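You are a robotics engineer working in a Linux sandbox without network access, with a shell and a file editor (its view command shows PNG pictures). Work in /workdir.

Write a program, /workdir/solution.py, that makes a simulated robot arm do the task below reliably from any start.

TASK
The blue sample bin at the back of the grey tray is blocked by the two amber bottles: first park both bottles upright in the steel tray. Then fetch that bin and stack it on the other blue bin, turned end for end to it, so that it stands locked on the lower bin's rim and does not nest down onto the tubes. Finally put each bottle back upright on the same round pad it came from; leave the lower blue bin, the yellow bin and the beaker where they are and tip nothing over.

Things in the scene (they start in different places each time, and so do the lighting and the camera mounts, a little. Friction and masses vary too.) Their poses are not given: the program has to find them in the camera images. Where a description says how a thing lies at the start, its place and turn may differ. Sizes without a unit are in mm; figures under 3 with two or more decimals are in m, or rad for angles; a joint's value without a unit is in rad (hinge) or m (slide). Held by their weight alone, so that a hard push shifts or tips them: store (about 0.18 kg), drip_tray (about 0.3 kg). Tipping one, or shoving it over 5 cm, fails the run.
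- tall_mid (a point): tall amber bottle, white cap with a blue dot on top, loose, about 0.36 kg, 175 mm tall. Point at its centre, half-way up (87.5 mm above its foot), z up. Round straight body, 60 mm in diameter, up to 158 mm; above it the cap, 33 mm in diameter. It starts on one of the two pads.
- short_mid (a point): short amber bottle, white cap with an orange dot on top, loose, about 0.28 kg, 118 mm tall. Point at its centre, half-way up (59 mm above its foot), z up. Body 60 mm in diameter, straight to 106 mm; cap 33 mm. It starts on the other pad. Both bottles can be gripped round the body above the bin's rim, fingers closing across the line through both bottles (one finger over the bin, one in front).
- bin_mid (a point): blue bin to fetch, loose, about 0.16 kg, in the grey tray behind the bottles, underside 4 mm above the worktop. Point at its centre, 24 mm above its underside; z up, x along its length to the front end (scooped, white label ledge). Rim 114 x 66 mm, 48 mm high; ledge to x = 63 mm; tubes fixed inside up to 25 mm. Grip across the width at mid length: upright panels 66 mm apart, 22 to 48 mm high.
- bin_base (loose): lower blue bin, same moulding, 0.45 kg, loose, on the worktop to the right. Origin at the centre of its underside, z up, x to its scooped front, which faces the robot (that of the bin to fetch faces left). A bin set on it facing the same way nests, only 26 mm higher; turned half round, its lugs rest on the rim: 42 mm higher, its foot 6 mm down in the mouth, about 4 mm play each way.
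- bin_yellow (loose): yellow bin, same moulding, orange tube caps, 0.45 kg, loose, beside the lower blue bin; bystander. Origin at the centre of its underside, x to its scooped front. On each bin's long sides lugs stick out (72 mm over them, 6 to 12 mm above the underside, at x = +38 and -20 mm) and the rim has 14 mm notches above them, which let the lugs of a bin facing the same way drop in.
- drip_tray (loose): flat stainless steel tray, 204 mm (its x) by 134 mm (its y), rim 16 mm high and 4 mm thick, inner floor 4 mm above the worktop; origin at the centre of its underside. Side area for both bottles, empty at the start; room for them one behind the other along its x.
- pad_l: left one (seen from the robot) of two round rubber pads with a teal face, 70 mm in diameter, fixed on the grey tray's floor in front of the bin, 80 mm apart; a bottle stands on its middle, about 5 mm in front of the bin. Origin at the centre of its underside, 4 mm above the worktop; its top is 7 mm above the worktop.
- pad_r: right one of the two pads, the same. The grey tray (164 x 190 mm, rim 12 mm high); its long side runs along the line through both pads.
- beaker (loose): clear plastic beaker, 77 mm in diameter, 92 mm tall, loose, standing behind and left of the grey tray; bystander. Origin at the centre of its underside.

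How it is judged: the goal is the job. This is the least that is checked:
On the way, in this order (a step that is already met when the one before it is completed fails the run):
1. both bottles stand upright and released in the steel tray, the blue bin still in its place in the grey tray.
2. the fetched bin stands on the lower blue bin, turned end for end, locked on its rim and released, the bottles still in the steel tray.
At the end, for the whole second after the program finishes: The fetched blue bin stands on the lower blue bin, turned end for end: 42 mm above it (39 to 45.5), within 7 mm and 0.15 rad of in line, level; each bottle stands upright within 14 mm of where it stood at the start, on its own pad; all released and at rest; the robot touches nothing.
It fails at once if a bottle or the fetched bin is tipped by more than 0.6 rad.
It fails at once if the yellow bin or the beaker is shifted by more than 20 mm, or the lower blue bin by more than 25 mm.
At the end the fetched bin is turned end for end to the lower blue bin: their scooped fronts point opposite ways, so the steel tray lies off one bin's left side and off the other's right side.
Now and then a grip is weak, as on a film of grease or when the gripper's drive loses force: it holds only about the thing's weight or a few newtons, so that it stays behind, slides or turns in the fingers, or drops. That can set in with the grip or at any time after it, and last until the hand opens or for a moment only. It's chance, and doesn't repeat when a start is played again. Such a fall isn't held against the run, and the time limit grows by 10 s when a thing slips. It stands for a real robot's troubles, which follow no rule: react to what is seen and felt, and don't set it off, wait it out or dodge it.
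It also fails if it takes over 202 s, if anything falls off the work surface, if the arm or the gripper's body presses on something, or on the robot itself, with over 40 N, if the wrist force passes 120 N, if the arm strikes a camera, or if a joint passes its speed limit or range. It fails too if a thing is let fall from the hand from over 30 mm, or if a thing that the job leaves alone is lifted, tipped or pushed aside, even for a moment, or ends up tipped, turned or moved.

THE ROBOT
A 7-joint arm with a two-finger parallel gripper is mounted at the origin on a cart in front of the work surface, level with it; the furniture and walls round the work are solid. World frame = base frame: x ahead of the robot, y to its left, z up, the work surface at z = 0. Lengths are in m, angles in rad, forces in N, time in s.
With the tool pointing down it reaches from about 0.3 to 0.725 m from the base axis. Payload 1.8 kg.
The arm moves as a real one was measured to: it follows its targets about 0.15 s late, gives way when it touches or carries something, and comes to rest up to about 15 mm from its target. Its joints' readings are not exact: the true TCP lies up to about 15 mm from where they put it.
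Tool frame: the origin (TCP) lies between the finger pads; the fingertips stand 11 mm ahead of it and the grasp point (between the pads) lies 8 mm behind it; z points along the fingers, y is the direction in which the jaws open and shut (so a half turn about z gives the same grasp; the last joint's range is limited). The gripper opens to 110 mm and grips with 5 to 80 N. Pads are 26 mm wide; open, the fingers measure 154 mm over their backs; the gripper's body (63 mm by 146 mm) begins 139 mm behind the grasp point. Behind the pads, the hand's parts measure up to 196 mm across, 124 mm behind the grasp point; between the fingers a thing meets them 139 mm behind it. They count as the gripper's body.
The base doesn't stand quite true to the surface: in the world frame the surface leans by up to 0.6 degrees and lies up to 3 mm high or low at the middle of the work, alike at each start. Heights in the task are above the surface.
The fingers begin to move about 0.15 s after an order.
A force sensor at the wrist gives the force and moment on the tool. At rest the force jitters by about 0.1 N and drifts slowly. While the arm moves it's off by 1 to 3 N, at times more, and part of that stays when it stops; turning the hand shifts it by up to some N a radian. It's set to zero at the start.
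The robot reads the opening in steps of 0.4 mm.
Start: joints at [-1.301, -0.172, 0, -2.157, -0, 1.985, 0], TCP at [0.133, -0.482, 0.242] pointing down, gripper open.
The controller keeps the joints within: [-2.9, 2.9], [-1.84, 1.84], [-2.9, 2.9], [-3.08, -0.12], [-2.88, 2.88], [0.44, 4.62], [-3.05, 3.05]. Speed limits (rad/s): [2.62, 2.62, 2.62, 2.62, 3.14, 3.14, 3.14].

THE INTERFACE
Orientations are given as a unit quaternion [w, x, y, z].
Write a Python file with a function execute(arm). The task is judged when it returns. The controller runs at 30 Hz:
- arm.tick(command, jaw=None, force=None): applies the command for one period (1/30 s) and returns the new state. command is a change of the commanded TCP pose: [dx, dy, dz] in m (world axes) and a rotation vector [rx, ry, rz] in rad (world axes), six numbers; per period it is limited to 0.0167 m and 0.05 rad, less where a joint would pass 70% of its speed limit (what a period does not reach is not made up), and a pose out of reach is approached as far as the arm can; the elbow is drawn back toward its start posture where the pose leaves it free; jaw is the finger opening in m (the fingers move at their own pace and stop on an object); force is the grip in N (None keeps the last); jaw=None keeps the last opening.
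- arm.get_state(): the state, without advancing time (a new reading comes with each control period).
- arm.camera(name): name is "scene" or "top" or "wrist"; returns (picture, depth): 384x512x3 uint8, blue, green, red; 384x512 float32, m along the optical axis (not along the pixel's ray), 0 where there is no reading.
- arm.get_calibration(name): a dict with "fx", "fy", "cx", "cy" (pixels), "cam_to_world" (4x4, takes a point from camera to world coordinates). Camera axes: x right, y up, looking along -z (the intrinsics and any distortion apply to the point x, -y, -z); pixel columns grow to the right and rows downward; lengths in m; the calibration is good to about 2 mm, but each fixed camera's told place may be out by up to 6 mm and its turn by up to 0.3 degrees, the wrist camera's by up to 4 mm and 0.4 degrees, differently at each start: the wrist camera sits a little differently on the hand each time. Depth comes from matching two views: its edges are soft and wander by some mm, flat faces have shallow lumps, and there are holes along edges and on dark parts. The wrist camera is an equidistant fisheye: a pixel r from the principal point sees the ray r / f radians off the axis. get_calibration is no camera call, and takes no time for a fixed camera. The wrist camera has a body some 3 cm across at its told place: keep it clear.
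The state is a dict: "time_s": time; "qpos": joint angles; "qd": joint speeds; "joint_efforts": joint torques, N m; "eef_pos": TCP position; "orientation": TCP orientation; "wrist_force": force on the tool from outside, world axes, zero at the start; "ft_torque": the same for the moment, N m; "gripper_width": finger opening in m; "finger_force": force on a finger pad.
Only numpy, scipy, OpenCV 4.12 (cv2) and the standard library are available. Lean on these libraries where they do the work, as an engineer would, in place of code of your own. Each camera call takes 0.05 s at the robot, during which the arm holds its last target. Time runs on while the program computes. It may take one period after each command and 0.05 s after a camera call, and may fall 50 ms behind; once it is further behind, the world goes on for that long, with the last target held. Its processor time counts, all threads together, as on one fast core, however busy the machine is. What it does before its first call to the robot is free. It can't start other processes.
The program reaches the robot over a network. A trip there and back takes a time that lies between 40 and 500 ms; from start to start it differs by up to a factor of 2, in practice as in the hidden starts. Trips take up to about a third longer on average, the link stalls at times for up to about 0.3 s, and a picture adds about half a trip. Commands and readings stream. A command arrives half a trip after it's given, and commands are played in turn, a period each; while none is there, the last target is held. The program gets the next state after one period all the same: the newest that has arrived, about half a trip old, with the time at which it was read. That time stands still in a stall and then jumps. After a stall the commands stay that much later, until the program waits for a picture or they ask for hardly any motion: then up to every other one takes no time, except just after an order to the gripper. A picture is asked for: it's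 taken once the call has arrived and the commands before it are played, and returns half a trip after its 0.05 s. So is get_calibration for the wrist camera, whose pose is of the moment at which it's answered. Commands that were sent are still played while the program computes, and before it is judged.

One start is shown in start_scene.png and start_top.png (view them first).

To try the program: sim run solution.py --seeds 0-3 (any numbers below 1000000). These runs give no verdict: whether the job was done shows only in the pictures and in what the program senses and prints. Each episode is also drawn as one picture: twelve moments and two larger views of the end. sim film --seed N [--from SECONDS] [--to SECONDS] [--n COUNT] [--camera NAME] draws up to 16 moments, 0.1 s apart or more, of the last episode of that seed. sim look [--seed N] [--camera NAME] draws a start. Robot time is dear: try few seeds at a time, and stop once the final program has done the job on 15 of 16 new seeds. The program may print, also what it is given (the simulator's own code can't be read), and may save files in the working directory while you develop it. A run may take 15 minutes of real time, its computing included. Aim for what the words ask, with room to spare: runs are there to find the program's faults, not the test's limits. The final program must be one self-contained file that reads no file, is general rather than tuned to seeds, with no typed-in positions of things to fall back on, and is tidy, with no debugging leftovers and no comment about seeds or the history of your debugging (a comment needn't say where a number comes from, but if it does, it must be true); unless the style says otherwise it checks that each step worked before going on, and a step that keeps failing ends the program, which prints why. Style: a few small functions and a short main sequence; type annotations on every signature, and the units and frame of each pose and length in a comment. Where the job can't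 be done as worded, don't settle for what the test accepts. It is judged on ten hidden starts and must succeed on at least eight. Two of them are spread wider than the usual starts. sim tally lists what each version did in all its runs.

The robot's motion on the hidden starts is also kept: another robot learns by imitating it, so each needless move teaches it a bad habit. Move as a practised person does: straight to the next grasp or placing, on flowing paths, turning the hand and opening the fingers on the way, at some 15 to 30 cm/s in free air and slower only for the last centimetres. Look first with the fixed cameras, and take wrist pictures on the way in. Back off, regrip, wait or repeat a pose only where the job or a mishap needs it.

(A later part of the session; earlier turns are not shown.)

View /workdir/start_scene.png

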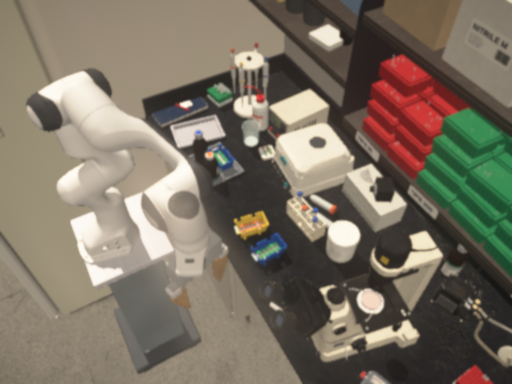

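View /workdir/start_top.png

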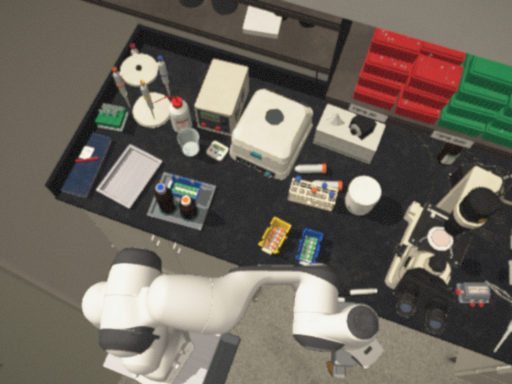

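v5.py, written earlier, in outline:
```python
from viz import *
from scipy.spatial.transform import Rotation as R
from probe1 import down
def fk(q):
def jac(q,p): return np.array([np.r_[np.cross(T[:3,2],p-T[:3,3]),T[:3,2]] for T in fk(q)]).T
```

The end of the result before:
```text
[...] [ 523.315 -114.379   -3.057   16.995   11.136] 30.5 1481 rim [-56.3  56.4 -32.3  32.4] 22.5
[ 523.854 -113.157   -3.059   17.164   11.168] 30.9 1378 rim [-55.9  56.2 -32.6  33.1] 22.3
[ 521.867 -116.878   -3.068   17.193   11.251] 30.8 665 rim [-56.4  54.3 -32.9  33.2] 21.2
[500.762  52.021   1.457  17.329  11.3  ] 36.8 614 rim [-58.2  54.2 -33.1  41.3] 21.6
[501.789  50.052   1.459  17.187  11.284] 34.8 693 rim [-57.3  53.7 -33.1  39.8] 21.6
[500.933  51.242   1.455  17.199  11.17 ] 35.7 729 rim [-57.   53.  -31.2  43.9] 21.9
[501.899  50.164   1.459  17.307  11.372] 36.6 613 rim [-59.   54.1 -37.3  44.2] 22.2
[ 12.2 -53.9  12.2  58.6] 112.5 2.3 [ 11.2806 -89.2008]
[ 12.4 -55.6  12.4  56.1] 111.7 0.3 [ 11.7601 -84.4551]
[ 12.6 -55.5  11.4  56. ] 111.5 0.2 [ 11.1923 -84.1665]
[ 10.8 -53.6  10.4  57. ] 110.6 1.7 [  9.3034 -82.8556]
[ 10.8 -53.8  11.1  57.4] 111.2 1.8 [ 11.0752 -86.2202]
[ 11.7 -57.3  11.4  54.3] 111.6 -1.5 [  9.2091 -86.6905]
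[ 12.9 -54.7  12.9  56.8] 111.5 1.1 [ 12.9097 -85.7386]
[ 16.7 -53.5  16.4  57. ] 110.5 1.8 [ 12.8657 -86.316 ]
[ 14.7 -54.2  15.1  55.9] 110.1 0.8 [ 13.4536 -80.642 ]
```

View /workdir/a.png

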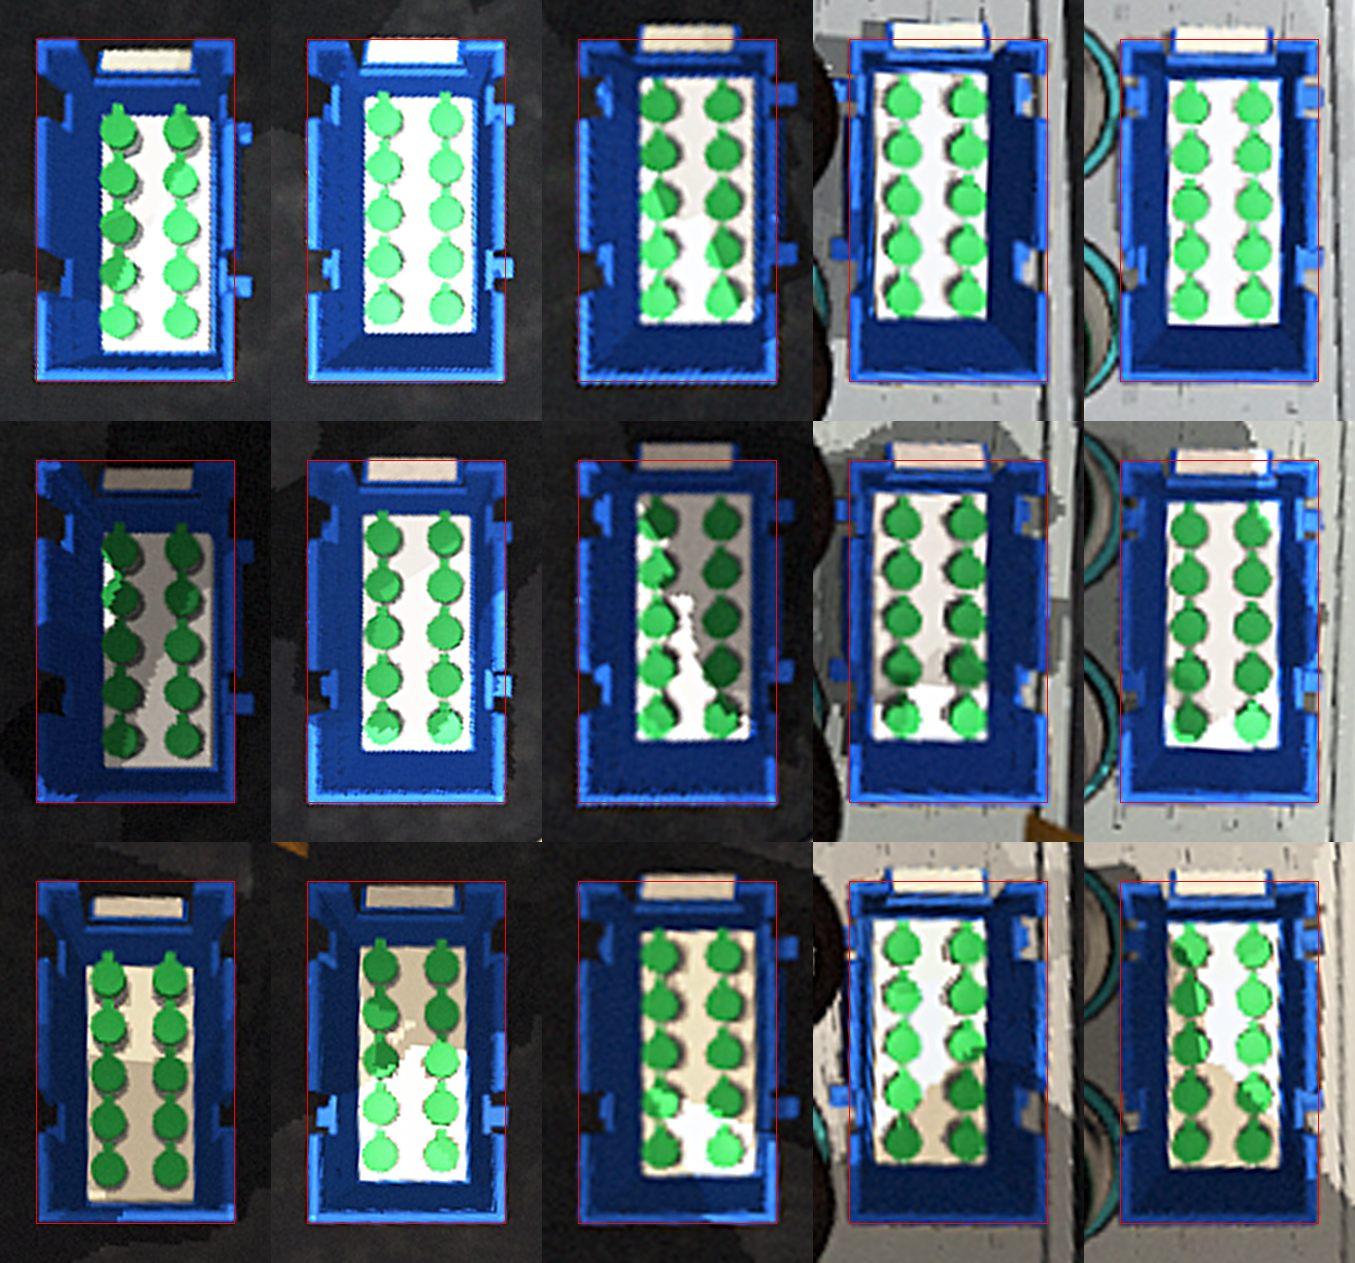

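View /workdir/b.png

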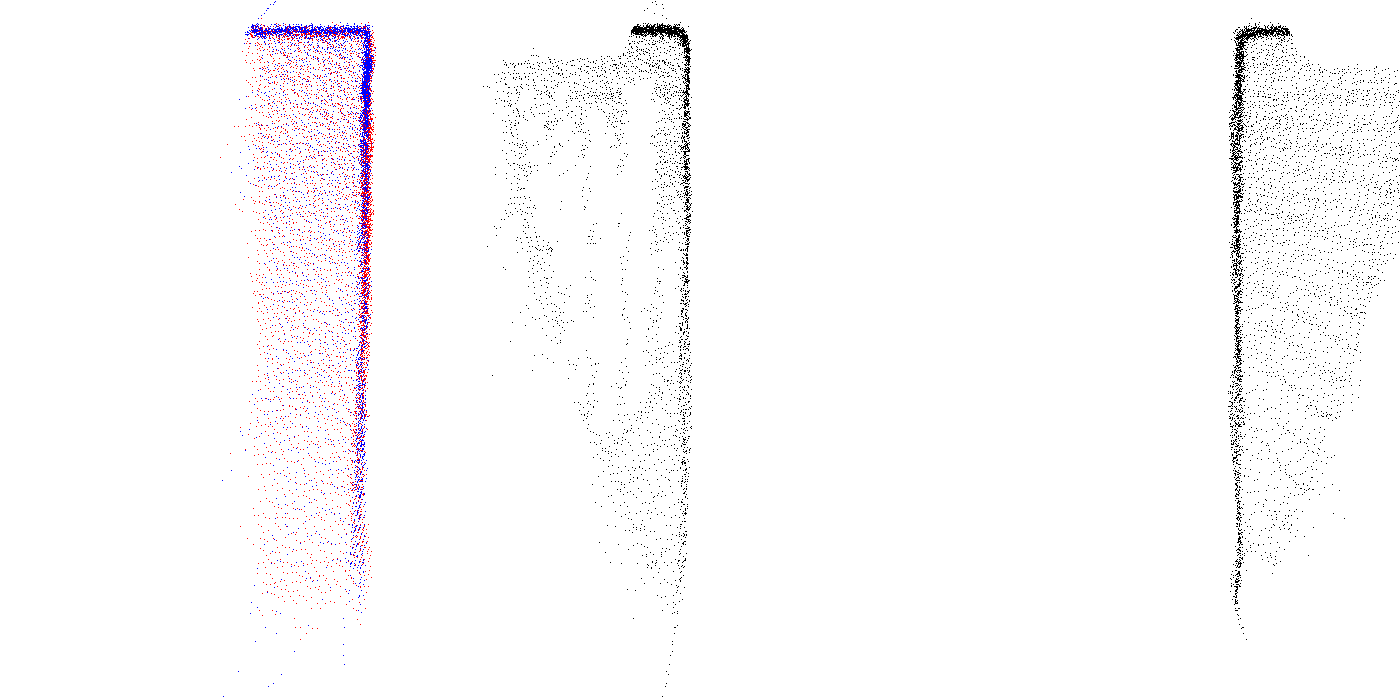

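```bash
cd /workdir; cat > solution.py <<'E'
"""Park two bottles, stack the blue bin end for end on its twin, put the bottles back.

Units are m, rad, N and s. Unless a comment says otherwise, positions are in the world
frame as the joint readings give it. A "pose" is [x, y, z, yaw]: for the hand, its TCP and
the heading of the tool's x axis (fingers down); for a bin or the steel tray, the centre of
its underside and the heading of its x axis; for a bottle's place, the centre of its foot
and the hand's yaw there.
"""
from collections import deque
from dataclasses import dataclass
from itertools import product
from typing import Any, Callable, Optional, Sequence

import cv2
import numpy as np
from scipy.ndimage import convolve1d
from scipy.optimize import least_squares
from scipy.spatial import KDTree
from scipy.spatial.transform import Rotation

Array = np.ndarray
Colour = tuple[tuple[int, int, int], tuple[int, int, int]]  # OpenCV HSV bounds
Leg = tuple[Array, float]  # hand pose to pass, and the speed towards it in m/s

BLUE: Colour = ((100, 90, 50), (125, 255, 255))
ORANGE: Colour = ((5, 100, 40), (24, 255, 255))
GREEN: Colour = ((50, 60, 40), (80, 255, 255))
PALE: Colour = ((0, 0, 100), (180, 70, 255))

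# The things, in m.
BOTTLE_WIDTH, DOT_WIDTH = 0.060, 0.023
PAD_TOP, PAD_SPACING, PADS_TO_BIN = 0.007, 0.080, 0.068
TRAY_SIZE, TRAY_FLOOR, TRAY_RIM = (0.204, 0.134), 0.004, 0.016
BIN_WIDTH, STACK_RISE = 0.066, 0.042
TUBE_TOP, TUBE_RADIUS = 0.025, 0.005
TUBES = KDTree(list(product(0.017 * np.arange(-2, 3), (-0.011, 0.011))))  # bin frame

# The hand and its paths, in m.
FINGERTIP, PAD_HALF_WIDTH = 0.011, 0.013  # tool z and x of a fingertip's corner
JAW_OPEN = 0.088
GRIP_BELOW_CAP, GRIP_ABOVE_BIN_FOOT = 0.040, 0.029  # TCP heights when gripping
ABOVE_CAP = 0.045  # TCP over a bottle's top, to look or to pass
LOW_TRAVEL = 0.13  # TCP height that clears the bins and the beaker
CARRY_LIFT = 0.065  # takes a load over the bins and the trays' rims
SLOT_OFFSET = 0.050  # parking places, along the steel tray from its centre
BASE_IN_VIEW = (0.035, -0.088)  # lower bin ahead and left of the TCP: seen past the held bin

PERIOD = 1 / 30  # s
FAST, CARRY, NEAR, TOUCH = 0.28, 0.20, 0.11, 0.025  # m/s
TURN_RATE = 1.1  # rad/s
GRIP_FORCE, CONTACT_FORCE = 40.0, 3.0  # N
ATTEMPTS = 4


class Failure(Exception):
    """The job cannot go on; the message says why."""


@dataclass
class Bottle:
    name: str
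    height: float  # m
    dot: Colour
    place: Optional[Array] = None  # pose where it was last known to be


@dataclass
class View:
    """A picture placed in the world."""
    hsv: Array
    origin: Array  # camera position
    rays: Array  # per pixel, the step along its ray for 1 m of depth
    points: Array  # per pixel, NaN without a depth reading

    def mask(self, colour: Colour) -> Array:
        return cv2.inRange(self.hsv, *colour) > 0

    def on_plane(self, pixels: Any, z: Any) -> Array:
        """World xy at which the pixels' rays reach height z."""
        rays = self.rays[pixels]
        return self.origin[:2] + rays[..., :2] * ((z - self.origin[2]) / rays[..., 2])[..., None]


# ---------------------------------------------------------------- geometry

def turn(yaw: float) -> Array:
    return Rotation.from_euler("z", yaw).as_matrix()[:2, :2]


def wrap(angle: float, period: float = 2 * np.pi) -> float:
    return (angle + period / 2) % period - period / 2


def shifted(pose: Array, x: float = 0, y: float = 0, z: float = 0, yaw: float = 0) -> Array:
    """The pose moved along its own heading (x), to its left (y) and up (z), then turned."""
    return pose + np.r_[turn(pose[3]) @ (x, y), z, yaw]


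def apart(a: Array, b: Array) -> Array:
    """Horizontal distance."""
    return np.hypot(a[..., 0] - b[..., 0], a[..., 1] - b[..., 1])


# ---------------------------------------------------------------- seeing

def make_view(picture: Array, depth: Array, lens: dict, camera: Array, fisheye: bool) -> View:
    """camera (4x4) takes camera coordinates to the frame that the view is wanted in."""
    rows, columns = np.indices(depth.shape, dtype=np.float32)
    x, y = (columns - lens["cx"]) / lens["fx"], (rows - lens["cy"]) / lens["fy"]
    if fisheye:
        angle = np.hypot(x, y) + 1e-9
        x, y = np.tan(angle) / angle * (x, y)
    rays = np.dstack([x, -y, -np.ones_like(x)]) @ camera[:3, :3].T
    points = camera[:3, 3] + rays * np.where(depth > 0, depth, np.nan)[..., None]
    return View(cv2.cvtColor(picture, cv2.COLOR_BGR2HSV), camera[:3, 3], rays, points)


def fixed_view(arm: Any, name: str) -> View:
    lens = arm.get_calibration(name)
    return make_view(*arm.camera(name), lens, lens["cam_to_world"], fisheye=False)


def blobs(mask: Array, least: int, bridge: int = 1) -> list[tuple[Array, Array]]:
    """Pixel indices of the mask's patches, largest first; gaps under `bridge` pixels join."""
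    joined = cv2.dilate(mask.astype(np.uint8), np.ones((bridge, bridge)))
    rows, columns = np.nonzero(mask)
    labels = cv2.connectedComponents(joined)[1][rows, columns]
    sizes = np.bincount(labels)
    return [(rows[labels == i], columns[labels == i])
            for i in np.argsort(-sizes) if sizes[i] >= least]


def mount_error(view: View) -> Array:
    """Tool xy by which a wrist view, made in the tool frame, misplaces the fingertips."""
    corners = []
    at_tips = view.on_plane(..., FINGERTIP)
    beside_tcp = (abs(at_tips[..., 0]) < 0.025) & (abs(at_tips[..., 1]) < 0.07)
    for finger in blobs(view.mask(ORANGE) & beside_tcp, 50)[:2]:
        x, y = at_tips[finger].T
        inner = np.sort(abs(y[x > -0.006]))[:10].mean()
        corners.append((np.sort(x[abs(y) < inner + 0.006])[-5:].mean(), inner * np.sign(y[0])))
    if len(corners) < 2:
        raise Failure("the wrist camera does not show both fingertips")
    return np.mean(corners, axis=0) - (PAD_HALF_WIDTH, 0)


def spot_bottles(views: Sequence[View], bottles: Sequence[Bottle]) -> Array:
    """Rough xy of both bottles: two dots at their caps' heights, a pad spacing apart."""
    def dots(view: View, bottle: Bottle) -> list[Array]:
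        top = PAD_TOP + bottle.height
        mask = view.mask(bottle.dot) & (view.hsv[..., 2] > 120)
        level = cv2.dilate(np.uint8(abs(view.points[..., 2] - top) < 0.03), np.ones((5, 5)))
        return [view.on_plane(dot, top).mean(axis=0) for dot in blobs(mask & (level > 0), 5)]

    for view in views:
        pairs = [np.array(pair) for pair in product(*(dots(view, b) for b in bottles))]
        misfit = [abs(apart(*pair) - PAD_SPACING) for pair in pairs]
        if pairs and min(misfit) < 0.015:
            return pairs[np.argmin(misfit)]
    raise Failure("the fixed cameras do not show the two bottles")


def spot_base(views: Sequence[View], source: Array) -> Array:
    """Rough pose of the lower bin: green tubes in blue walls, away from the bin to fetch."""
    for view in views:
        walled = cv2.dilate(np.uint8(view.mask(BLUE)), np.ones((11, 11))) > 0
        for tubes in blobs(view.mask(GREEN) & walled & (view.points[..., 2] < 0.08), 30, 7):
            xy = view.on_plane(tubes, TUBE_TOP)
            dx, dy, x, y = cv2.fitLine(xy, cv2.DIST_L2, 0, 0, 0).ravel()
            if apart(np.array([x, y]), source) > 0.09:
                return np.array([x, y, 0, np.pi + wrap(np.arctan2(dy, dx), np.pi)])
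    raise Failure("the fixed cameras do not show the lower blue bin")


def find_tray(views: Sequence[View], weights: Sequence[float]) -> Array:
    """Pose of the steel tray: a pale, low rectangle of its size on the dark worktop."""
    cell = 0.003
    edges = np.arange(0.2, 0.85, cell), np.arange(-0.7, 0.7, cell)  # world x and y in reach
    evidence = 0
    for view, weight in zip(views, weights):
        low = abs(view.points[..., 2]) < 0.06
        xy = view.on_plane(low, TRAY_RIM).T
        seen, pale = (cv2.blur(np.histogram2d(*xy, edges, weights=w)[0], (3, 3))
                      for w in (None, view.mask(PALE)[low]))
        evidence = evidence + np.float32(weight * (2 * pale - seen) / (seen + 1e-3))
    grid = (np.indices((101, 101)).transpose(1, 2, 0) - 50) * cell
    fits = []
    for yaw in np.radians(np.arange(-90, 90, 3)):
        outside = (abs(grid @ turn(yaw)) - np.divide(TRAY_SIZE, 2)).max(axis=2)
        template = np.float32(np.where(outside < 0, 1, -2) * (outside < 0.012))
        _, score, _, (j, i) = cv2.minMaxLoc(cv2.filter2D(evidence, -1, template))
        fits.append((score / abs(template).sum(), edges[0][i], edges[1][j], yaw))
    score, x, y, yaw = max(fits)
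    if score < 0.5:
        raise Failure("the cameras do not show the steel tray")
    return np.array([x + cell / 2, y + cell / 2, 0, yaw])


def find_foot(view: View, bottle: Bottle) -> Optional[Array]:
    """Position of an upright bottle's foot, from the dot on its cap in a wrist view."""
    feet = []
    level = abs(view.points[..., 2] - bottle.height - 0.015) < 0.025
    for dot in blobs(view.mask(bottle.dot), 80):
        if level[dot].mean() > 0.5:
            top = np.nanmedian(view.points[dot][:, 2])
            xy = view.on_plane(dot, top)
            diameters = 4 * np.sqrt(np.linalg.eigvalsh(np.cov(xy.T)))
            if abs(diameters - DOT_WIDTH).max() < 0.004:
                feet.append(np.r_[xy.mean(axis=0), top - bottle.height])
    return min(feet, key=lambda foot: apart(foot, bottle.place), default=None)


def fit_bin(view: View, tubes: tuple[Array, Array], heading: float) -> Optional[Array]:
    """Bin pose, facing roughly along `heading`, whose tube grid explains these pixels."""
    points = view.points[tubes]
    points = points[np.isfinite(points[:, 2])]
    if len(points) < 100:
        return None
    top = np.percentile(points[:, 2], 70)  # the caps' soft edges read low
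    xy = view.on_plane(tubes, top)[::1 + len(points) // 600]
    dx, dy, x, y = cv2.fitLine(xy, cv2.DIST_L2, 0, 0, 0).ravel()

    def off_tubes(guess: Array) -> Array:
        return np.maximum(TUBES.query((xy - guess[:2]) @ turn(guess[2]))[0] - TUBE_RADIUS, 0)

    start = x, y, heading + wrap(np.arctan2(dy, dx) - heading, np.pi)
    fit = least_squares(off_tubes, start, loss="cauchy", f_scale=0.001, x_scale=(1, 1, 30))
    gaps = KDTree((xy - fit.x[:2]) @ turn(fit.x[2])).query(TUBES.data)[0]
    if np.mean(fit.fun < 0.002) < 0.8 or np.sum(gaps < TUBE_RADIUS) < 9:
        return None
    return np.r_[fit.x[:2], top - TUBE_TOP, fit.x[2]]


def find_bins(view: View, heading: float) -> list[Array]:
    """Poses of the blue bins whose tubes show in a wrist view."""
    fits = (fit_bin(view, tubes, heading) for tubes in blobs(view.mask(GREEN), 300, 21))
    return [pose for pose in fits if pose is not None]


def nearest(poses: Sequence[Array], expected: Array, within: float) -> Optional[Array]:
    close = [pose for pose in poses if apart(pose, expected) < within]
    return min(close, key=lambda pose: apart(pose, expected), default=None)


def find_clutter(view: View, bottles: Sequence[Bottle]) -> Array:
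    """World xy of what is too tall to carry a bottle over, the bottles left out."""
    tall = (view.points[..., 2] > 0.075) & (view.points[..., 2] < 0.13)
    for bottle in bottles:
        tall &= apart(view.points, bottle.place) > BOTTLE_WIDTH
    solid = cv2.morphologyEx(np.uint8(tall), cv2.MORPH_OPEN, np.ones((3, 3))) > 0
    return np.unique(np.round(view.points[solid][:, :2] / 0.004), axis=0) * 0.004


# ---------------------------------------------------------------- moving

class Hand:
    """Streams smooth paths to the arm and trims away its offset from the target."""

    def __init__(self, arm: Any) -> None:
        self.arm, self.state = arm, arm.get_state()
        self.goal = self.pose()  # pose last asked for
        self.trim = np.zeros(6)  # added to it: world xyz, then world tilts x, y and yaw
        self.sent = deque([np.insert(self.goal, 3, (0, 0))] * 40, maxlen=40)  # newest first
        self.lag = 12.0  # periods from a command to the reading that shows it
        self.lens = arm.get_calibration("wrist")
        self.mount = np.linalg.inv(self.frame()) @ self.lens["cam_to_world"]  # camera to tool
        fingers = make_view(*arm.camera("wrist"), self.lens, self.mount, fisheye=True)
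        self.mount[:2, 3] -= mount_error(fingers)

    def frame(self) -> Array:
        """Tool to world (4x4), as last read."""
        frame = np.eye(4)
        frame[:3, :3] = Rotation.from_quat(self.state["orientation"], scalar_first=True).as_matrix()
        frame[:3, 3] = self.state["eef_pos"]
        return frame

    def pose(self) -> Array:
        frame = self.frame()
        return np.r_[frame[:3, 3], np.arctan2(frame[1, 0], frame[0, 0])]

    def holds(self, width: float) -> bool:
        return abs(self.state["gripper_width"] - width) < 0.005

    def touches(self) -> bool:
        return self.state["wrist_force"][2] > CONTACT_FORCE

    def step(self, pose: Array, jaw: Optional[float] = None) -> None:
        """Command a pose for one period."""
        target, last = np.insert(pose, 3, (0, 0)) + self.trim, self.sent[0]
        new, old = Rotation.from_euler("XYZ", [target[3:], last[3:]])
        command = np.r_[target[:3] - last[:3], (new * old.inv()).as_rotvec()]
        self.state = self.arm.tick(command, jaw, None if jaw is None else GRIP_FORCE)
        self.sent.appendleft(target)
        self.goal = pose

    def adapt(self) -> None:
        """Learn the lag while moving fast, and the sideways and angular offset while slow."""
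        sent, lag = np.array(self.sent), min(round(self.lag), len(self.sent) - 2)
        angles = Rotation.from_matrix(self.frame()[:3, :3] * (1, -1, -1)).as_euler("XYZ")
        offsets = wrap(sent - np.r_[self.state["eef_pos"], angles])
        speed = apart(sent[lag], sent[lag + 1]) / PERIOD
        if speed > 0.12:
            self.lag += 0.1 * (np.linalg.norm(offsets[:, :3], axis=1).argmin() - self.lag)
            self.trim *= 0.95
        elif speed < 0.04 and abs(sent[lag, 5] - sent[lag + 1, 5]) < 0.2 * PERIOD:
            self.trim += 0.12 * (offsets[lag] * (1, 1, 0, 1, 1, 1) - self.trim)

    def move(self, legs: Sequence[Leg], jaw: Optional[float] = None,
             until: Callable[[], bool] = lambda: False) -> bool:
        """Follow the legs with rounded corners; True if `until` cut the move short."""
        poses = np.array([self.goal] + [pose for pose, _ in legs])
        steps = np.diff(poses, axis=0)
        travel = np.linalg.norm(steps[:, :3], axis=1) / [speed for _, speed in legs]
        times = np.r_[0, np.cumsum(np.maximum(travel, abs(steps[:, 3]) / TURN_RATE))]
        window = np.hanning(17)
        clock = np.arange(-6, times[-1] / PERIOD + 8) * PERIOD
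        path = np.column_stack([np.interp(clock, times, axis) for axis in poses.T])
        for i, pose in enumerate(convolve1d(path, window / window.sum(), axis=0, mode="nearest")):
            self.step(pose, None if i else jaw)
            self.adapt()
            if until():
                return True
        return False

    def hold(self, seconds: float, jaw: Optional[float] = None,
             until: Callable[[], bool] = lambda: False) -> bool:
        for i in range(round(seconds / PERIOD)):
            self.step(self.goal, None if i else jaw)
            if until():
                return True
        return False

    def line_up(self, tolerance: float) -> None:
        """Go on trimming, for 1.5 s at most, until the TCP is this close sideways."""
        for _ in range(45):
            if apart(self.pose(), self.goal) < tolerance:
                return
            self.step(self.goal)
            self.adapt()

    def look(self) -> View:
        self.hold(0.15)  # the arm trails its commands
        picture, depth = self.arm.camera("wrist")
        self.state = self.arm.get_state()
        self.sent.extend([self.sent[0]] * len(self.sent))
        return make_view(picture, depth, self.lens, self.frame() @ self.mount, fisheye=True)


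def reach(hand: Hand, goal: Array, bottles: Sequence[Bottle]) -> None:
    """Take the empty hand to a pose, arching over any bottle near the way."""
    start = shifted(hand.goal, z=max(0, LOW_TRAVEL - hand.goal[2]))
    line = np.linspace(start, goal, 30)
    needed = np.max([(apart(line, b.place) < 0.11) * (b.place[2] + b.height + ABOVE_CAP)
                     for b in bottles], axis=0)
    arch = line[line[:, 2] < needed]
    arch[:, 2] = needed.max()
    hand.move([(pose, FAST) for pose in (start, *arch, goal)], JAW_OPEN)


def grip(hand: Hand, grasp: Array, width: float) -> bool:
    """Come down round a thing and close on it; True if it is between the pads."""
    hand.move([(shifted(grasp, z=0.06), FAST / 2), (grasp, NEAR)])
    hand.line_up(0.002)
    hand.hold(1.5, jaw=0.0, until=lambda: hand.state["finger_force"] > GRIP_FORCE / 4)
    return hand.holds(width)


def set_down(hand: Hand, way: Sequence[Leg], goal: Array, width: float) -> None:
    """Carry the load along the way and lower it at the hand pose `goal` until it bears."""
    def ended() -> bool:
        return not hand.holds(width) or (apart(hand.pose(), goal) < 0.012 and hand.touches())

    legs = [*way, (shifted(goal, z=0.012), NEAR), (shifted(goal, z=-0.008), TOUCH)]
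    if not (hand.move(legs, until=ended) or hand.hold(hand.lag * PERIOD, until=ended)):
        hand.move([(shifted(goal, z=-0.025), TOUCH / 2)], until=ended)


def release(hand: Hand) -> None:
    """Open the fingers while taking off any downward push."""
    push = np.clip(hand.pose()[2] - hand.goal[2], 0, None)
    hand.move([(shifted(hand.goal, z=push), FAST)], JAW_OPEN)


# ---------------------------------------------------------------- the job

def obstacles_for(bottle: Bottle, bottles: Sequence[Bottle], clutter: Array) -> KDTree:
    """World xy of the clutter and of the other bottle's outline."""
    angles = np.linspace(0, 2 * np.pi, 24)
    outline = BOTTLE_WIDTH / 2 * np.c_[np.cos(angles), np.sin(angles)]
    return KDTree(np.vstack([clutter, *(b.place[:2] + outline for b in bottles if b is not bottle)]))


def with_finger_room(place: Array, obstacles: KDTree) -> Array:
    """A bottle's place, its yaw changed as little as leaves the open fingers clear."""
    def cost(option: Array) -> float:
        fingers = option[:2] + np.outer((-0.065, -0.045, 0.045, 0.065), turn(option[3])[:, 1])
        return max(0, 0.033 - obstacles.query(fingers)[0].min()) * 300 + abs(option[3] - place[3])

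    return min((np.r_[place[:3], yaw] for yaw in (place[3], *np.arange(-0.4, 2.6, 0.1))), key=cost)


def route(start: Array, end: Array, obstacles: KDTree) -> Array:
    """Hand poses along the flattest bow that keeps a carried bottle off the obstacles."""
    line = np.linspace(start, end, 25)
    sideways = np.r_[start[1] - end[1], end[0] - start[0], 0, 0]
    bow = np.outer(np.sin(np.linspace(0, np.pi, len(line))), sideways)

    def cost(bend: float) -> float:
        room = obstacles.query((line + bend * bow)[:, :2])[0].min() - BOTTLE_WIDTH / 2
        return max(0, 0.028 - room) * 100 + abs(bend)

    return line + min(np.linspace(-0.5, 0.5, 41), key=cost) * bow


def sight_bottle(hand: Hand, bottle: Bottle, bottles: Sequence[Bottle]) -> View:
    """Go over the bottle and measure its place, from higher up if it does not show."""
    for height in (bottle.height + ABOVE_CAP, 0.32):
        reach(hand, shifted(bottle.place, z=height), bottles)
        view = hand.look()
        foot = find_foot(view, bottle)
        if foot is not None:
            bottle.place = np.r_[foot, bottle.place[3]]
            return view
    raise Failure(f"the {bottle.name} bottle is not to be seen standing upright")


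def move_bottle(hand: Hand, bottle: Bottle, target: Array, bottles: Sequence[Bottle],
                clutter: Array) -> None:
    """Stand the bottle at the place `target`, picking it up anew if it slips on the way."""
    obstacles = obstacles_for(bottle, bottles, clutter)
    grip_height = bottle.height - GRIP_BELOW_CAP
    goal = shifted(with_finger_room(target, obstacles), z=grip_height)
    for _ in range(ATTEMPTS):
        grasp = shifted(with_finger_room(bottle.place, obstacles), z=grip_height)
        if apart(hand.goal, grasp) > 0.035:
            reach(hand, shifted(grasp, z=GRIP_BELOW_CAP + ABOVE_CAP), bottles)
        if grip(hand, grasp, BOTTLE_WIDTH):
            way = route(shifted(grasp, z=CARRY_LIFT), shifted(goal, z=CARRY_LIFT), obstacles)
            set_down(hand, [(way[0], NEAR), *((p, CARRY) for p in way[1:])], goal, BOTTLE_WIDTH)
            bottle.place = np.r_[hand.pose()[:2], target[2], hand.goal[3]]
        release(hand)
        foot = find_foot(hand.look(), bottle)
        if foot is not None:
            bottle.place = np.r_[foot, hand.goal[3]]
            if apart(foot, target) < 0.009 and abs(foot[2] - target[2]) < 0.010:
                return
        print(f"The {bottle.name} bottle did not reach its place; trying again.")
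        sight_bottle(hand, bottle, bottles)
    raise Failure(f"the {bottle.name} bottle did not reach its place in {ATTEMPTS} tries")


def sight_bin(hand: Hand, expected: Array, base: Array, bottles: Sequence[Bottle]) -> Array:
    """Go over the bin to fetch and return its pose, from higher up if it does not show."""
    for height in (LOW_TRAVEL, 0.25):
        reach(hand, np.r_[expected[:2], height, expected[3]], bottles)
        others = [pose for pose in find_bins(hand.look(), expected[3])
                  if apart(pose, base) > 0.04 or pose[2] > base[2] + 0.018]
        if others:
            return nearest(others, expected, np.inf)
    raise Failure("the bin to fetch is not to be seen standing upright")


def is_locked(upper: Optional[Array], seat: Array) -> bool:
    return (upper is not None and apart(upper, seat) < 0.006
            and abs(upper[2] - seat[2]) < 0.003 and abs(wrap(upper[3] - seat[3])) < 0.1)


def stack_bin(hand: Hand, upper: Array, base: Array, bottles: Sequence[Bottle]) -> None:
    """Lock the bin at about pose `upper` on the bin at about pose `base`, end for end."""
    for _ in range(ATTEMPTS):
        upper = sight_bin(hand, upper, base, bottles)
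        grasp = shifted(upper, z=GRIP_ABOVE_BIN_FOOT)
        seat = shifted(base, z=STACK_RISE, yaw=-np.pi)
        beside = shifted(base, *BASE_IN_VIEW, GRIP_ABOVE_BIN_FOOT + CARRY_LIFT + 0.008, -np.pi)
        way = [(np.r_[grasp[:2], beside[2], grasp[3]], NEAR), (beside, CARRY)]
        if grip(hand, grasp, BIN_WIDTH) and not hand.move(way, until=lambda: not hand.holds(BIN_WIDTH)):
            seen, at = find_bins(hand.look(), seat[3]), hand.pose()
            held, lower = nearest(seen, at, 0.03), nearest(seen, base, 0.045)
            if held is None or lower is None:
                set_down(hand, [(way[0][0], CARRY)], grasp, BIN_WIDTH)
            else:
                base, seat = shifted(lower, yaw=np.pi), shifted(lower, z=STACK_RISE)
                goal = shifted(seat, *(at - held)[:2] @ turn(held[3]), *(at - held)[2:])
                hand.move([(shifted(goal, z=0.026), CARRY), (shifted(goal, z=0.014), TOUCH)])
                hand.line_up(0.0012)
                set_down(hand, [], goal, BIN_WIDTH)
        upper = np.r_[hand.pose()[:3], hand.goal[3]]
        release(hand)
        if is_locked(nearest(find_bins(hand.look(), seat[3]), seat, 0.03), seat):
            return
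        print("The bin is not locked on the lower bin; trying again.")
    raise Failure(f"the bin did not lock on the lower bin in {ATTEMPTS} tries")


def line_up_places(bottles: Sequence[Bottle], feet: Array) -> list[Bottle]:
    """Note the bottles' feet, to be gripped across the line through both; left one first."""
    dx, dy = (feet[0, :2] - feet[1, :2]) * np.sign(feet[0, 1] - feet[1, 1])
    for bottle, foot in zip(bottles, feet):
        bottle.place = np.r_[foot, np.arctan2(dy, dx)]
    return sorted(bottles, key=lambda bottle: -bottle.place[1])


def behind(bottles: Sequence[Bottle]) -> Array:
    """Expected pose of the bin behind the bottles on their pads."""
    return shifted(np.mean([bottle.place for bottle in bottles], axis=0), y=-PADS_TO_BIN)


def do_job(arm: Any) -> None:
    views = [fixed_view(arm, "scene"), fixed_view(arm, "top")]
    hand = Hand(arm)
    bottles = [Bottle("tall", 0.175, BLUE), Bottle("short", 0.118, ORANGE)]
    bottles = line_up_places(bottles, np.c_[spot_bottles(views, bottles), [PAD_TOP] * 2])
    rough_source = behind(bottles)
    base = spot_base(views, rough_source)

    view = sight_bottle(hand, bottles[0], bottles)
    feet = [find_foot(view, bottle) for bottle in bottles]
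    if feet[1] is None:
        raise Failure("the wrist camera does not show both bottles")
    line_up_places(bottles, np.array(feet))
    homes, source = [bottle.place for bottle in bottles], behind(bottles)
    base[:3] += (source - rough_source)[:3]
    clutter = find_clutter(view, bottles)
    tray = find_tray([*views, view], (1, 1, 4))
    slots = [np.r_[shifted(tray, x)[:2], source[2] - PAD_TOP + TRAY_FLOOR, source[3]]
             for x in (SLOT_OFFSET, -SLOT_OFFSET)]
    slots.sort(key=lambda slot: -apart(slot, homes[1]))

    move_bottle(hand, bottles[0], slots[0], bottles, clutter)
    sight_bottle(hand, bottles[1], bottles)
    move_bottle(hand, bottles[1], slots[1], bottles, clutter)
    stack_bin(hand, source, base, bottles)
    for bottle, home in zip(bottles[::-1], homes[::-1]):
        sight_bottle(hand, bottle, bottles)
        move_bottle(hand, bottle, home, bottles, clutter)
    hand.move([(shifted(hand.goal, z=GRIP_BELOW_CAP + ABOVE_CAP), FAST)])


def execute(arm: Any) -> None:
    try:
        do_job(arm)
        print("Done: the bin is stacked and both bottles are back on their pads.")
    except Failure as failure:
        print(f"Stopped: {failure}.")
E
cat > devtail.py <<'E'

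# ---- development wrapper
import pickle, time, traceback
np.set_printoptions(suppress=True,precision=4,linewidth=200)
class Rec:
    def __init__(s,arm): s.a=arm; s.log=[]; s.pics=[]; s.cal={}; s.ev=[]; s.hand=None
    def tick(s,c,jaw=None,force=None):
        st=s.a.tick(c,jaw,force); s.log.append((s.hand.goal.copy(),s.hand.trim.copy(),s.hand.lag,st)); return st
    def get_state(s): return s.a.get_state()
    def camera(s,n):
        r=s.a.camera(n); s.pics.append((n,*r,s.a.get_state(),len(s.log))); return r
    def get_calibration(s,n): s.cal[n]=s.a.get_calibration(n); return s.cal[n]
_ex=execute
def execute(arm):
    r=Rec(arm); G=globals(); oi=Hand.__init__
    def ni(h,a): r.hand=h; oi(h,a)
    Hand.__init__=ni
    def wrapf(n):
        f=G[n]
        def g(*a,**k):
            o=f(*a,**k); st=arm.get_state(); x=''
            if n in('grip','set_down'): x=f"err {((r.hand.pose()-a[-2])*1000).round(1)} F {st['wrist_force'].round(1)} w {st['gripper_width']:.4f} ff {st['finger_force']:.0f}"
            if n=='is_locked' and a[0] is not None: x=((a[0]-a[1])*1000).round(1)
            if n=='move_bottle': x=f"{a[1].name} off {((a[1].place-a[2])*1000).round(1)}"
            if n=='find_foot' and o is not None: x=f"rel {((o-st['eef_pos'])[:2]*1000).round(1)}"
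            m=f"{st['time_s']:.1f} {n} {o} {x}"; r.ev.append((len(r.log),m))
            if n in('move_bottle','is_locked'): print(m)
            return o
        G[n]=g
    for n in 'mount_error spot_base find_tray find_foot find_bins grip set_down is_locked move_bottle'.split(): wrapf(n)
    try: _ex(r)
    except Exception: print(traceback.format_exc())
    finally:
        fn=f"/workdir/data/r_{int(abs(r.cal['top']['cam_to_world'][0,3])*1e7)%100000:05d}.pkl"; print(fn)
        pickle.dump(dict(log=r.log,pics=r.pics,cal=r.cal,ev=r.ev,mount=r.hand.mount),open(fn,'wb'))
E
cat > run.sh <<'E'
cd /workdir; cat solution.py devtail.py > dev.py; sim run dev.py --seeds $1
E
cat > t1.py <<'E'
import solution as S, pickle, glob, numpy as np, time, cv2
from v5 import pose
B=lambda:[S.Bottle("tall", 0.175, S.BLUE), S.Bottle("short", 0.118, S.ORANGE)]
for f in sorted(glob.glob('data/[sp]_*')):
    d=pickle.load(open(f,'rb')); V=[S.make_view(*d[n],d[n][2]['cam_to_world'],False) for n in('scene','top')]; b=B(); print(f)
    for v in V:
        try:
            x=S.spot_bottles([v],b); S.line_up_places(b,np.c_[x,[.007]*2]); t=time.process_time(); print(x.ravel(),S.spot_base([v],S.behind(b)),S.find_tray([v],[1]),round(time.process_time()-t,2))
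        except S.Failure as e: print(e)
    print(S.mount_error(S.make_view(*d['wrist'],np.linalg.inv(pose(d['state']))@d['wrist'][2]['cam_to_world'],True)))
    for im,dep,st,cal,k in d.get('pics',[])[5:9]:
        t=time.process_time();v=S.make_view(im,dep,cal,cal['cam_to_world'],True);t1=time.process_time()
        print('  ',[S.find_foot(v,x) for x in b],S.find_bins(v,1.57),round(t1-t,3),round(time.process_time()-t1,3),S.find_tray(V+[v],(1,1,4)))
E
python3 t1.py
```

```text
data/p_1799214934.935.pkl
[0.4774 0.1285 0.4882 0.0489] [ 0.4359 -0.2326  0.      2.8828] [ 0.5165  0.3725  0.     -0.1571] 0.28
[0.4775 0.1212 0.4847 0.0403] [ 0.4364 -0.2415  0.      2.7532] [ 0.5135  0.3575  0.     -0.1571] 0.28
[-0.0007  0.0023]
   [array([0.4812, 0.1154, 0.0176]), array([0.4891, 0.0336, 0.0184])] [array([0.5574, 0.0829, 0.0138, 1.6457])] 0.008 0.016 [ 0.5255  0.3275  0.     -0.2094]
   [array([0.482, 0.115, 0.016]), array([0.4899, 0.0335, 0.0169])] [array([0.5578, 0.0826, 0.012 , 1.6462])] 0.015 0.013 [ 0.5435  0.3245  0.     -0.2094]
   [array([0.4804, 0.113 , 0.0171]), array([0.488 , 0.0317, 0.0174])] [array([0.5565, 0.0812, 0.0132, 1.6426])] 0.007 0.031 [ 0.5405  0.3245  0.     -0.2094]
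   [array([0.4798, 0.1147, 0.0209]), None] [] 0.009 0.015 [ 0.5465  0.3395  0.     -0.2094]
data/p_1799214939.051.pkl
[0.4292 0.1163 0.4207 0.1984] [ 0.5066 -0.2971  0.      2.6038] [0.5255 0.3785 0.     0.0524] 0.27
[0.4319 0.1161 0.4256 0.198 ] [ 0.5129 -0.2963  0.      2.5809] [0.5045 0.3725 0.     0.0524] 0.26
[-0.0003  0.0002]
   [array([0.434 , 0.1074, 0.0164]), array([0.4278, 0.1875, 0.0148])] [array([0.5033, 0.152 , 0.0115, 1.6736])] 0.005 0.026 [0.5135 0.3395 0.     0.0524]
   [array([0.4347, 0.1074, 0.0148]), array([0.4288, 0.1863, 0.0132])] [array([0.5036, 0.1518, 0.0096, 1.6831])] 0.006 0.012 [0.5135 0.3395 0.     0.0524]
   [array([0.4342, 0.1076, 0.0149]), array([0.4278, 0.1881, 0.0141])] [array([0.5029, 0.1527, 0.0106, 1.6807])] 0.006 0.026 [0.5135 0.3395 0.     0.0524]
   [None, array([0.4272, 0.1886, 0.0169])] [] 0.005 0.015 [0.5315 0.3575 0.     0.0524]
data/p_1799214940.058.pkl
[0.437  0.1003 0.4305 0.0236] [ 0.5269 -0.1067  0.      3.2528] [0.4745 0.3515 0.     0.0524] 0.25
[0.4304 0.1015 0.4236 0.0222] [ 0.5185 -0.1072  0.      3.2239] [0.4625 0.3455 0.     0.0524] 0.24
[-0.001   0.0001]
   [array([0.4329, 0.0967, 0.015 ]), array([0.4249, 0.0169, 0.0153])] [array([0.5006, 0.0519, 0.0116, 1.4513]), array([ 0.5198, -0.1173,  0.0096,  0.0657])] 0.005 0.018 [0.4745 0.3185 0.     0.0524]
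   [array([0.4342, 0.0956, 0.0134]), array([0.4259, 0.0154, 0.0139])] [array([0.5018, 0.05  , 0.0097, 1.4586]), array([ 0.5209, -0.1189,  0.0082,  0.0692])] 0.005 0.019 [0.4745 0.3155 0.     0.0524]
   [array([0.4335, 0.0967, 0.0144]), array([0.4251, 0.0165, 0.0147])] [array([0.5009, 0.0512, 0.0108, 1.4553]), array([ 0.5196, -0.1176,  0.0092,  0.0782])] 0.005 0.029 [0.4745 0.3155 0.     0.0524]
   [None, None] [] 0.005 0.012 [0.4715 0.3365 0.     0.    ]
data/s_1799188753.729.pkl
[ 0.4292 -0.0563  0.4761  0.018 ] [ 0.3938 -0.19    0.      2.7427] [ 0.5225  0.3035  0.     -0.2094] 0.23
[ 0.438  -0.0643  0.4826  0.0034] [ 0.4034 -0.2002  0.      2.7276] [ 0.5315  0.2885  0.     -0.2094] 0.24
[-0.0023  0.0018]
data/s_1799188753.865.pkl
[ 0.4927 -0.0409  0.5219  0.0373] [ 0.4267 -0.2027  0.      2.8329] [0.4715 0.3155 0.     0.0524] 0.23
[ 0.4976 -0.0466  0.528   0.0298] [ 0.4343 -0.2132  0.      2.8342] [0.4715 0.2975 0.     0.1047] 0.23
[-0.0021  0.0019]
data/s_1799188754.004.pkl
[ 0.4638 -0.0092  0.4903  0.0722] [ 0.4859 -0.3264  0.      3.5843] [ 0.4805  0.2945  0.     -0.1571] 0.24
[ 0.4554 -0.0048  0.4812  0.0725] [ 0.4781 -0.3197  0.      3.6073] [ 0.4505  0.2945  0.     -0.1571] 0.25
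[-0.0014 -0.0017]
data/s_1799188754.112.pkl
[0.4569 0.05   0.4604 0.1311] [ 0.5137 -0.3718  0.      2.7727] [ 0.4805  0.3305  0.     -0.2094] 0.23
[0.4577 0.0493 0.4613 0.1299] [ 0.5064 -0.3726  0.      2.5341] [ 0.4505  0.3095  0.     -0.2618] 0.24
[0.0002 0.001 ]
data/s_1799188758.486.pkl
[ 0.42    0.0502  0.4264 -0.0241] [ 0.4247 -0.2684  0.      3.3527] [0.5045 0.3365 0.     0.2094] 0.25
[ 0.4208  0.0509  0.4267 -0.0268] [ 0.4233 -0.2695  0.      3.3286] [0.5135 0.3095 0.     0.1571] 0.24
[0.0038 0.0018]
data/s_1799188758.502.pkl
[ 0.4813 -0.0952  0.4978 -0.015 ] [ 0.5069 -0.3351  0.      2.9022] [ 0.4805  0.3125  0.     -0.0524] 0.24
[ 0.4805 -0.0991  0.4972 -0.0207] [ 0.5047 -0.3375  0.      2.8665] [ 0.4805  0.3005  0.     -0.1047] 0.24
[0.0021 0.0008]
```

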